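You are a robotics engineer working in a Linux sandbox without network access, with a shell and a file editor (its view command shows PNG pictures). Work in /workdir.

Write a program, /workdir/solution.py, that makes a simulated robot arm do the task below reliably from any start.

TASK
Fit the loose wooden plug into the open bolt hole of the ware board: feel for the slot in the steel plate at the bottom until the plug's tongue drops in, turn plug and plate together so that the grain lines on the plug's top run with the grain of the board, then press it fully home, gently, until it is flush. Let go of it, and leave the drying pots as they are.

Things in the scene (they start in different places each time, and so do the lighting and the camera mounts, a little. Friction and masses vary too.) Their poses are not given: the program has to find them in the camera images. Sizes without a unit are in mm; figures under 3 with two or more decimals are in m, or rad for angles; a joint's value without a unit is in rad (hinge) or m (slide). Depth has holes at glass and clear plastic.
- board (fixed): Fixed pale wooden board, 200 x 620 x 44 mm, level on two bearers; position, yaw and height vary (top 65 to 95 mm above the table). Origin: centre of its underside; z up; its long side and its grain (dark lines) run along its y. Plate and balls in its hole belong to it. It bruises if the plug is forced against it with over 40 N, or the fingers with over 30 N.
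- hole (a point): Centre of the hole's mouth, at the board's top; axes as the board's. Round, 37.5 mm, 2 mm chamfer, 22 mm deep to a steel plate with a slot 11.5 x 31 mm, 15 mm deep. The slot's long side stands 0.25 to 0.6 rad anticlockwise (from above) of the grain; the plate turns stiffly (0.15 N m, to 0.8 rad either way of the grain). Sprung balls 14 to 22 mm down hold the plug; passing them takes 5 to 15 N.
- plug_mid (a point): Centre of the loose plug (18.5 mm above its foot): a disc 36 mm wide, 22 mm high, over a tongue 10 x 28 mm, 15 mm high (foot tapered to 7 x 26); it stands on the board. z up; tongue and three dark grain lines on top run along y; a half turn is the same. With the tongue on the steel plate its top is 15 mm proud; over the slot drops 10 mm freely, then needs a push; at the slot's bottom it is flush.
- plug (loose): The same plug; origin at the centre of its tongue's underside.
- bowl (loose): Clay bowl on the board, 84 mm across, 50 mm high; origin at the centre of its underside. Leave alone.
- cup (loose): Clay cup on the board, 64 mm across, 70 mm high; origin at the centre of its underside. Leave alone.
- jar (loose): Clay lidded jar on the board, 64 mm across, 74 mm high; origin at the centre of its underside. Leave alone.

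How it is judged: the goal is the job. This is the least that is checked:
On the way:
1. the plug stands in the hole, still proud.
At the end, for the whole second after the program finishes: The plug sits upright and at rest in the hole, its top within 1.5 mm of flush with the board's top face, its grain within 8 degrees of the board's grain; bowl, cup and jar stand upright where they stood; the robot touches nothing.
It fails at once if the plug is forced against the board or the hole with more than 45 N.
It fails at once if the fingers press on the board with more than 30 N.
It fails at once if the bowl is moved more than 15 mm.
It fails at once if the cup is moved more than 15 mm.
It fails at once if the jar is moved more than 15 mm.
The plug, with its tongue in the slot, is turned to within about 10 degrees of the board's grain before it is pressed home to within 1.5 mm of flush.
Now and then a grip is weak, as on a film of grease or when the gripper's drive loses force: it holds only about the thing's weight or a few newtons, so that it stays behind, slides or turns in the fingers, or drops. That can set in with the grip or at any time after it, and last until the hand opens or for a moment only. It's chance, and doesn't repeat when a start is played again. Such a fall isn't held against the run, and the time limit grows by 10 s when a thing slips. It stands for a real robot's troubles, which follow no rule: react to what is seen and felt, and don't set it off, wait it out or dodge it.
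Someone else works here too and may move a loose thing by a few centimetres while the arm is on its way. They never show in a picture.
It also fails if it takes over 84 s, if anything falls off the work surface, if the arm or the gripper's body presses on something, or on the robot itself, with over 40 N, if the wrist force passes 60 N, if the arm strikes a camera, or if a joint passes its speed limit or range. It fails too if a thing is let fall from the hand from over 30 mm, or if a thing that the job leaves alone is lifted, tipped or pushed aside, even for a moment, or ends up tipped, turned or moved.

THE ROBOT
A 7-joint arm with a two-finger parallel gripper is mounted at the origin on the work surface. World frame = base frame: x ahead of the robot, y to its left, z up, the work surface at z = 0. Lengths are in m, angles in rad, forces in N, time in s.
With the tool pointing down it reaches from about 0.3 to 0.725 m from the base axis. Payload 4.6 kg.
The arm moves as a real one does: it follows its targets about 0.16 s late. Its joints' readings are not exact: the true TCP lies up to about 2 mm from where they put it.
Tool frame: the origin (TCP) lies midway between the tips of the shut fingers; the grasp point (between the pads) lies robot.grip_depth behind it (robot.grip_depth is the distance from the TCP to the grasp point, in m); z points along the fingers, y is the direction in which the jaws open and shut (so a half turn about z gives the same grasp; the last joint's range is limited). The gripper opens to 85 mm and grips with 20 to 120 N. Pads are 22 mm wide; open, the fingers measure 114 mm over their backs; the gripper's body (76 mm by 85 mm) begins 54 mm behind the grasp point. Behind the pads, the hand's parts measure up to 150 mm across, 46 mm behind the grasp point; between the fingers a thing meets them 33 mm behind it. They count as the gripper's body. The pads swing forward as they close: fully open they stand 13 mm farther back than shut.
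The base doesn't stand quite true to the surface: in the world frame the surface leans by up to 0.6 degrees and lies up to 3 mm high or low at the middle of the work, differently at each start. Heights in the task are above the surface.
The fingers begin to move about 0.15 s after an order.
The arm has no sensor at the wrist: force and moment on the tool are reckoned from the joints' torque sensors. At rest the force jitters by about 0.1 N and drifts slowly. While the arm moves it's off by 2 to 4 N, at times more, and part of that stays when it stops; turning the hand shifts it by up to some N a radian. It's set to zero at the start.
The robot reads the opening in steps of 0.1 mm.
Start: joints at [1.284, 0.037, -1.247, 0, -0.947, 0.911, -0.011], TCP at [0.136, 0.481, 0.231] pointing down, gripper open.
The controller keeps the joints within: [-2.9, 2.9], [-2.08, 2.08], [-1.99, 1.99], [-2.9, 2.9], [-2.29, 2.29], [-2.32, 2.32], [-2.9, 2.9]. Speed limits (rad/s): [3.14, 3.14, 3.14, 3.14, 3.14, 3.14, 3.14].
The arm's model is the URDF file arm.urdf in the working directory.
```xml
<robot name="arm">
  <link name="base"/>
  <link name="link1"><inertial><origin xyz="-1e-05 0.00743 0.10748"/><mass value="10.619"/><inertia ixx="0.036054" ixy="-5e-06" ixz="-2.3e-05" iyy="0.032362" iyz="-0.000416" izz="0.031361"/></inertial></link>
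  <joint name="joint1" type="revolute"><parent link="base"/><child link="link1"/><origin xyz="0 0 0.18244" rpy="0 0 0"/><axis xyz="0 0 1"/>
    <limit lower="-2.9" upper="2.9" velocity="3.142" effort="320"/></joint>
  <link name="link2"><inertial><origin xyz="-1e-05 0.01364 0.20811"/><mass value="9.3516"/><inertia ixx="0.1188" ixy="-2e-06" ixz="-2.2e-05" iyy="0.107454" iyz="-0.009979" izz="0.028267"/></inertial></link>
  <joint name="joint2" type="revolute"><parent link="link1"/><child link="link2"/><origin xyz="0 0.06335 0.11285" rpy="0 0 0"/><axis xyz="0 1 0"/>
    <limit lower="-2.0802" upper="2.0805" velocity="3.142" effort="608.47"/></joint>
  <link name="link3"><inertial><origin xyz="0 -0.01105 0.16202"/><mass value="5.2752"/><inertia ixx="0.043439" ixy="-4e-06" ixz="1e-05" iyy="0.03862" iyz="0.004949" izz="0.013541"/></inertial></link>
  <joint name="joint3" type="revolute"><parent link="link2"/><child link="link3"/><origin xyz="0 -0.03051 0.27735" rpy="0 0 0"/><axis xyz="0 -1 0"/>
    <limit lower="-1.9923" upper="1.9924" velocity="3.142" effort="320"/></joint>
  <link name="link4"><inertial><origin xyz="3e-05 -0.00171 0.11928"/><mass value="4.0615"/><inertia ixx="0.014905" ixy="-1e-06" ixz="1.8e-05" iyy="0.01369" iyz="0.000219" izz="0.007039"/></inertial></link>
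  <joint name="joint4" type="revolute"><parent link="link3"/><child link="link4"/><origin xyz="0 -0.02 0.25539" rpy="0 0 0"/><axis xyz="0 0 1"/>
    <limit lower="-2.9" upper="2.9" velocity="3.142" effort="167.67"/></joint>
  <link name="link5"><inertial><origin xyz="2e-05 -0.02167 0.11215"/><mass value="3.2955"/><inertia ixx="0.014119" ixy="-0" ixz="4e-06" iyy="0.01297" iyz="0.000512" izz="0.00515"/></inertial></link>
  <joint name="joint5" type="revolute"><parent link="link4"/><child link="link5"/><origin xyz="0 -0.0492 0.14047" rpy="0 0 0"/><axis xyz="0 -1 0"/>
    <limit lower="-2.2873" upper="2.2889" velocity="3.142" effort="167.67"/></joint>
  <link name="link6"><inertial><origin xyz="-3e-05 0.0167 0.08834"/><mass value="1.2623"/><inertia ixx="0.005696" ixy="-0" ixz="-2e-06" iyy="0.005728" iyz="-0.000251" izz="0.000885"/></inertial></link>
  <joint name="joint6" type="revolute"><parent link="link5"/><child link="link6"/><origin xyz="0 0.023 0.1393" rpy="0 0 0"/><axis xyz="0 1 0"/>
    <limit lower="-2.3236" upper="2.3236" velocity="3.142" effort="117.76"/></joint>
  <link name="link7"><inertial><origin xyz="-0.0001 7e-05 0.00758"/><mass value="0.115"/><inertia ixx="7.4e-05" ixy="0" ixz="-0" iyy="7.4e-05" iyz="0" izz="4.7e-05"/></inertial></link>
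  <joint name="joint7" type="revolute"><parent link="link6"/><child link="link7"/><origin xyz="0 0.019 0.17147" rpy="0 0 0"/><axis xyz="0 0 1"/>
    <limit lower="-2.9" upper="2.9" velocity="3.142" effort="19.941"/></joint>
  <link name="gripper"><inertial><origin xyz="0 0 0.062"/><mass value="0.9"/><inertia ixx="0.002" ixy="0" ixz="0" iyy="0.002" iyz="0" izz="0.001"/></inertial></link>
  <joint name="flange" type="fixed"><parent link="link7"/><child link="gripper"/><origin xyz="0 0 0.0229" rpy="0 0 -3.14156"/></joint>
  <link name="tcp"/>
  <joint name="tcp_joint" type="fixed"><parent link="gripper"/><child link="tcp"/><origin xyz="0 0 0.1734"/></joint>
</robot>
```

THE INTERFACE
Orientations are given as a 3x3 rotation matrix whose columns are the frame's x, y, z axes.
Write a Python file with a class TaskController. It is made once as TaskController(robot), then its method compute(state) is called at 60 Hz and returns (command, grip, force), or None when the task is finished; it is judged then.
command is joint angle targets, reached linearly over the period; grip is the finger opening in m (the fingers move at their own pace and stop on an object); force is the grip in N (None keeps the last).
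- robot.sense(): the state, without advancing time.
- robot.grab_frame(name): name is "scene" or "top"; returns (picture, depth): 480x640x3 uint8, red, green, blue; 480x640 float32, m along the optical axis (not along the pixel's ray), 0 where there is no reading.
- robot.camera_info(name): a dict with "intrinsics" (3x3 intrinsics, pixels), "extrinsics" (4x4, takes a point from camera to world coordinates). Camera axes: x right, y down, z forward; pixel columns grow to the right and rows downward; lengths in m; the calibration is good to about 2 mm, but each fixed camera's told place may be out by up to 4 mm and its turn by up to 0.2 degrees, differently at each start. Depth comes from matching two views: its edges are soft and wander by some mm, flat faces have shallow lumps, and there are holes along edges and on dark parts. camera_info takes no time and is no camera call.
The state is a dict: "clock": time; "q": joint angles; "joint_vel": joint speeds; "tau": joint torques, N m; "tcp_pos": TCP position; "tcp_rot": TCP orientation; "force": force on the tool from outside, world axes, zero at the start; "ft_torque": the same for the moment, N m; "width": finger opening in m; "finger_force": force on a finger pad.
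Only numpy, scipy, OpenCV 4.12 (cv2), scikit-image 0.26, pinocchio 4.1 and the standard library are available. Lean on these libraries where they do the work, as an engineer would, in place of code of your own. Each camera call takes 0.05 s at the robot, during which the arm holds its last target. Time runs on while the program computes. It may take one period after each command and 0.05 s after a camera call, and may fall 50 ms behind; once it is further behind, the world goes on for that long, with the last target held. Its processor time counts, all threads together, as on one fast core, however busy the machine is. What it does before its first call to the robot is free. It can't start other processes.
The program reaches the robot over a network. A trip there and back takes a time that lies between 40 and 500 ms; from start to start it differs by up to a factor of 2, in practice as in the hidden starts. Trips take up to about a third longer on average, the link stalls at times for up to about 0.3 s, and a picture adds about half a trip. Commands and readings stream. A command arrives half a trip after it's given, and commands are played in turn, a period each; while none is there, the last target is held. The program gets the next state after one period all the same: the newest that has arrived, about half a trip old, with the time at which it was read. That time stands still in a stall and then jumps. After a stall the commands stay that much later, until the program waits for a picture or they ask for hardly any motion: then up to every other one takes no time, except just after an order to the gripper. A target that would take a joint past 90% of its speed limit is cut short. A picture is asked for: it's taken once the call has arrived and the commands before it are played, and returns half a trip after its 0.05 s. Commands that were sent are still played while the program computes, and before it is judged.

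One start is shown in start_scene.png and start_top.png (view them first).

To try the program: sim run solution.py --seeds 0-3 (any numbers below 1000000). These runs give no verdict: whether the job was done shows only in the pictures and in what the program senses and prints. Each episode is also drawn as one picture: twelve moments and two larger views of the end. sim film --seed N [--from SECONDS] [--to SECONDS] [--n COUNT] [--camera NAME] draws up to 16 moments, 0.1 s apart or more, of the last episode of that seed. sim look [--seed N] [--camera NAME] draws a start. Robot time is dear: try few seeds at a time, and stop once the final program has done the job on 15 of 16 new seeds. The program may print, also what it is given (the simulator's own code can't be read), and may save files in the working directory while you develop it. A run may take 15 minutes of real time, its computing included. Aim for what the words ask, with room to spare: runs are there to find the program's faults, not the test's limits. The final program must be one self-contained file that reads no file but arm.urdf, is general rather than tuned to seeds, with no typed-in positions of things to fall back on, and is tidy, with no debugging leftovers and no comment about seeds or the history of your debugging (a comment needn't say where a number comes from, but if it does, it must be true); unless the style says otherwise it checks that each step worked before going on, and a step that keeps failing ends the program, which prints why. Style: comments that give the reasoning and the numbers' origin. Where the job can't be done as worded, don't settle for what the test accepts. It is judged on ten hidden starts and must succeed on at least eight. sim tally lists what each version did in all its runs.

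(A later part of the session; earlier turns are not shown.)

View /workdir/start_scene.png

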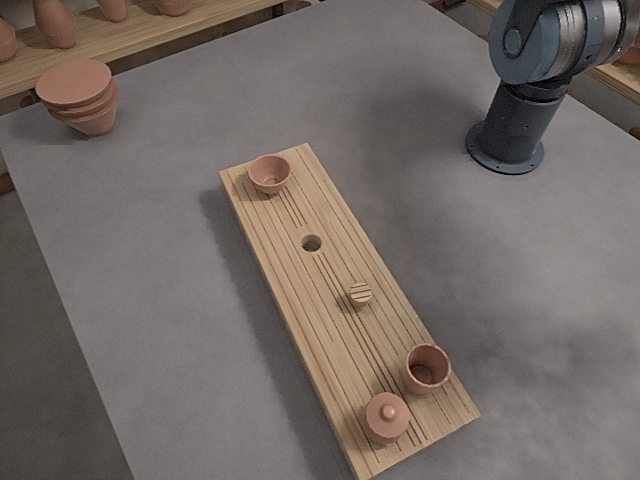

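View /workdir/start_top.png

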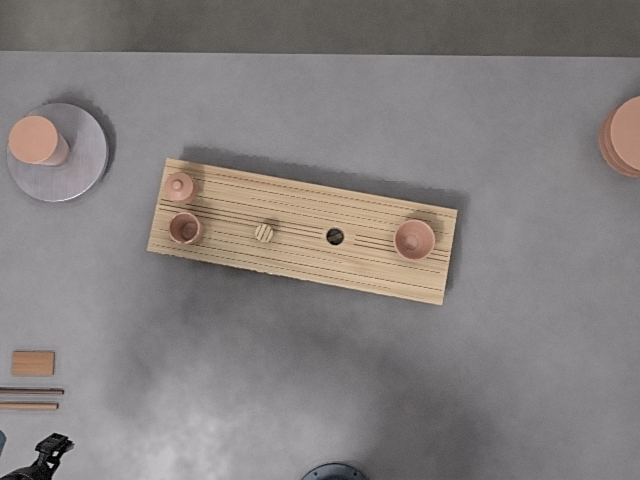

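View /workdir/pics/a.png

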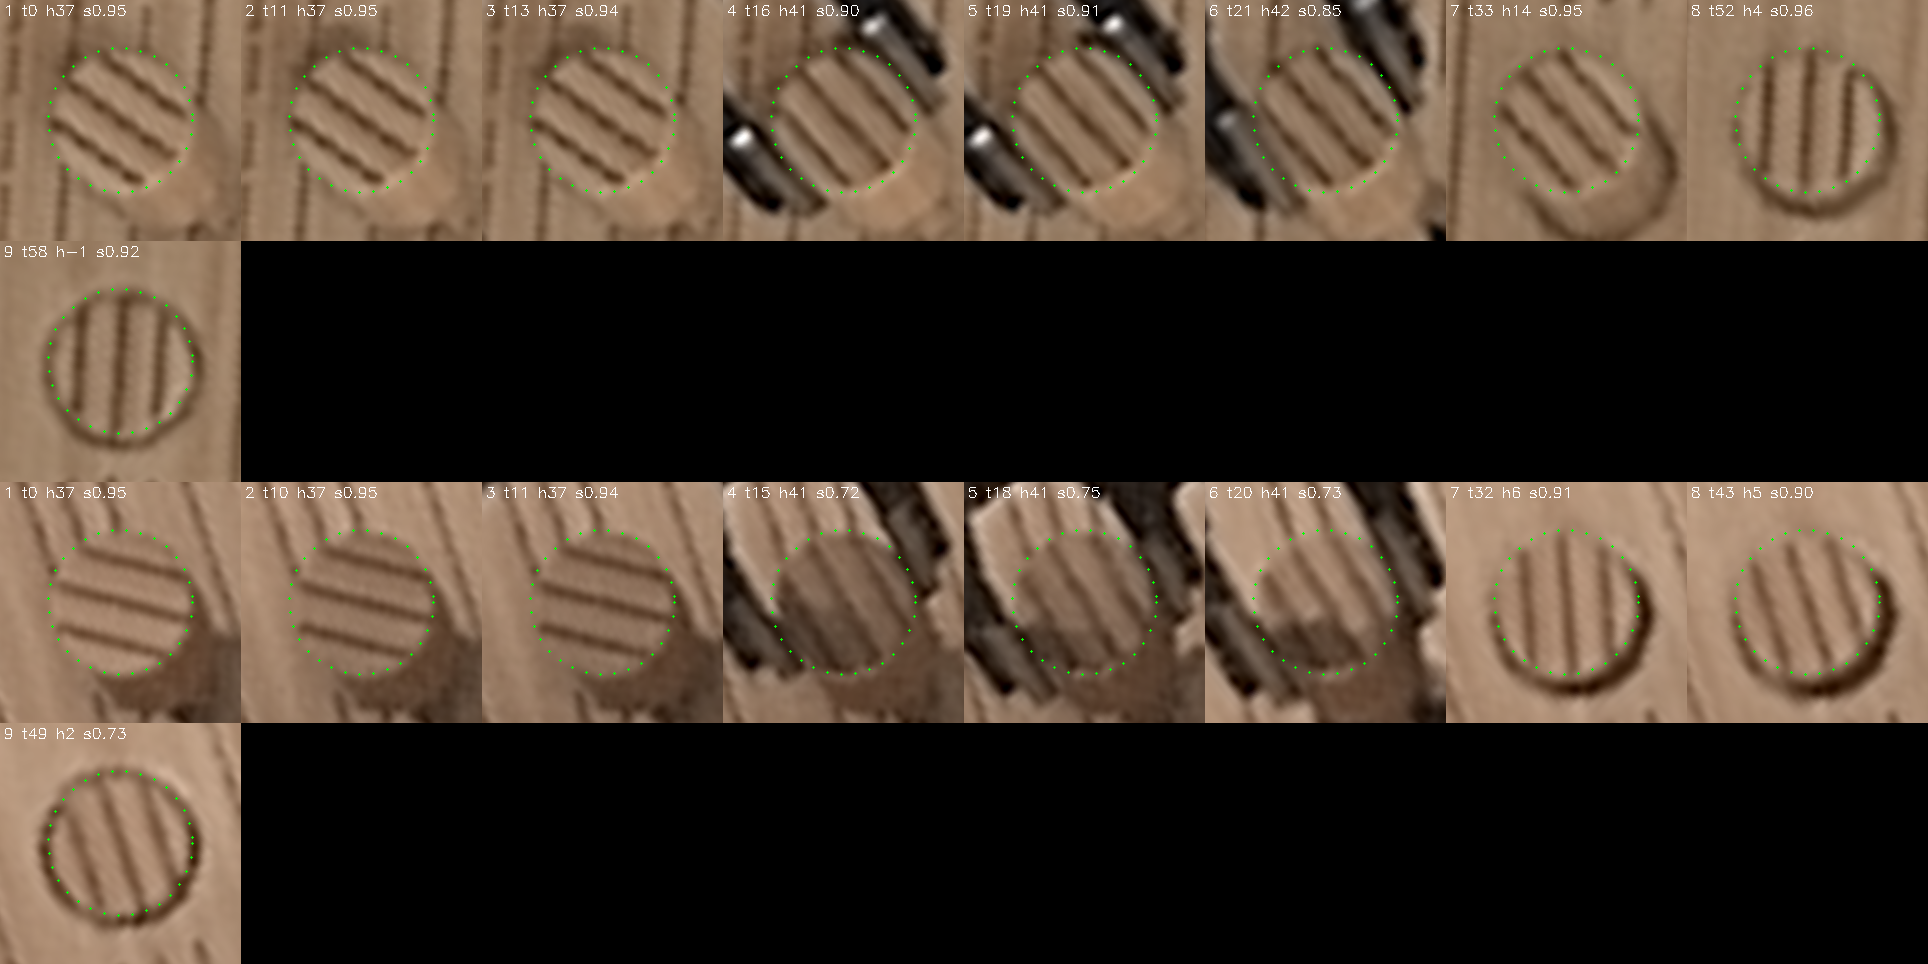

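View /workdir/pics/part_0_0.png

View /workdir/pics/film_14_0.png

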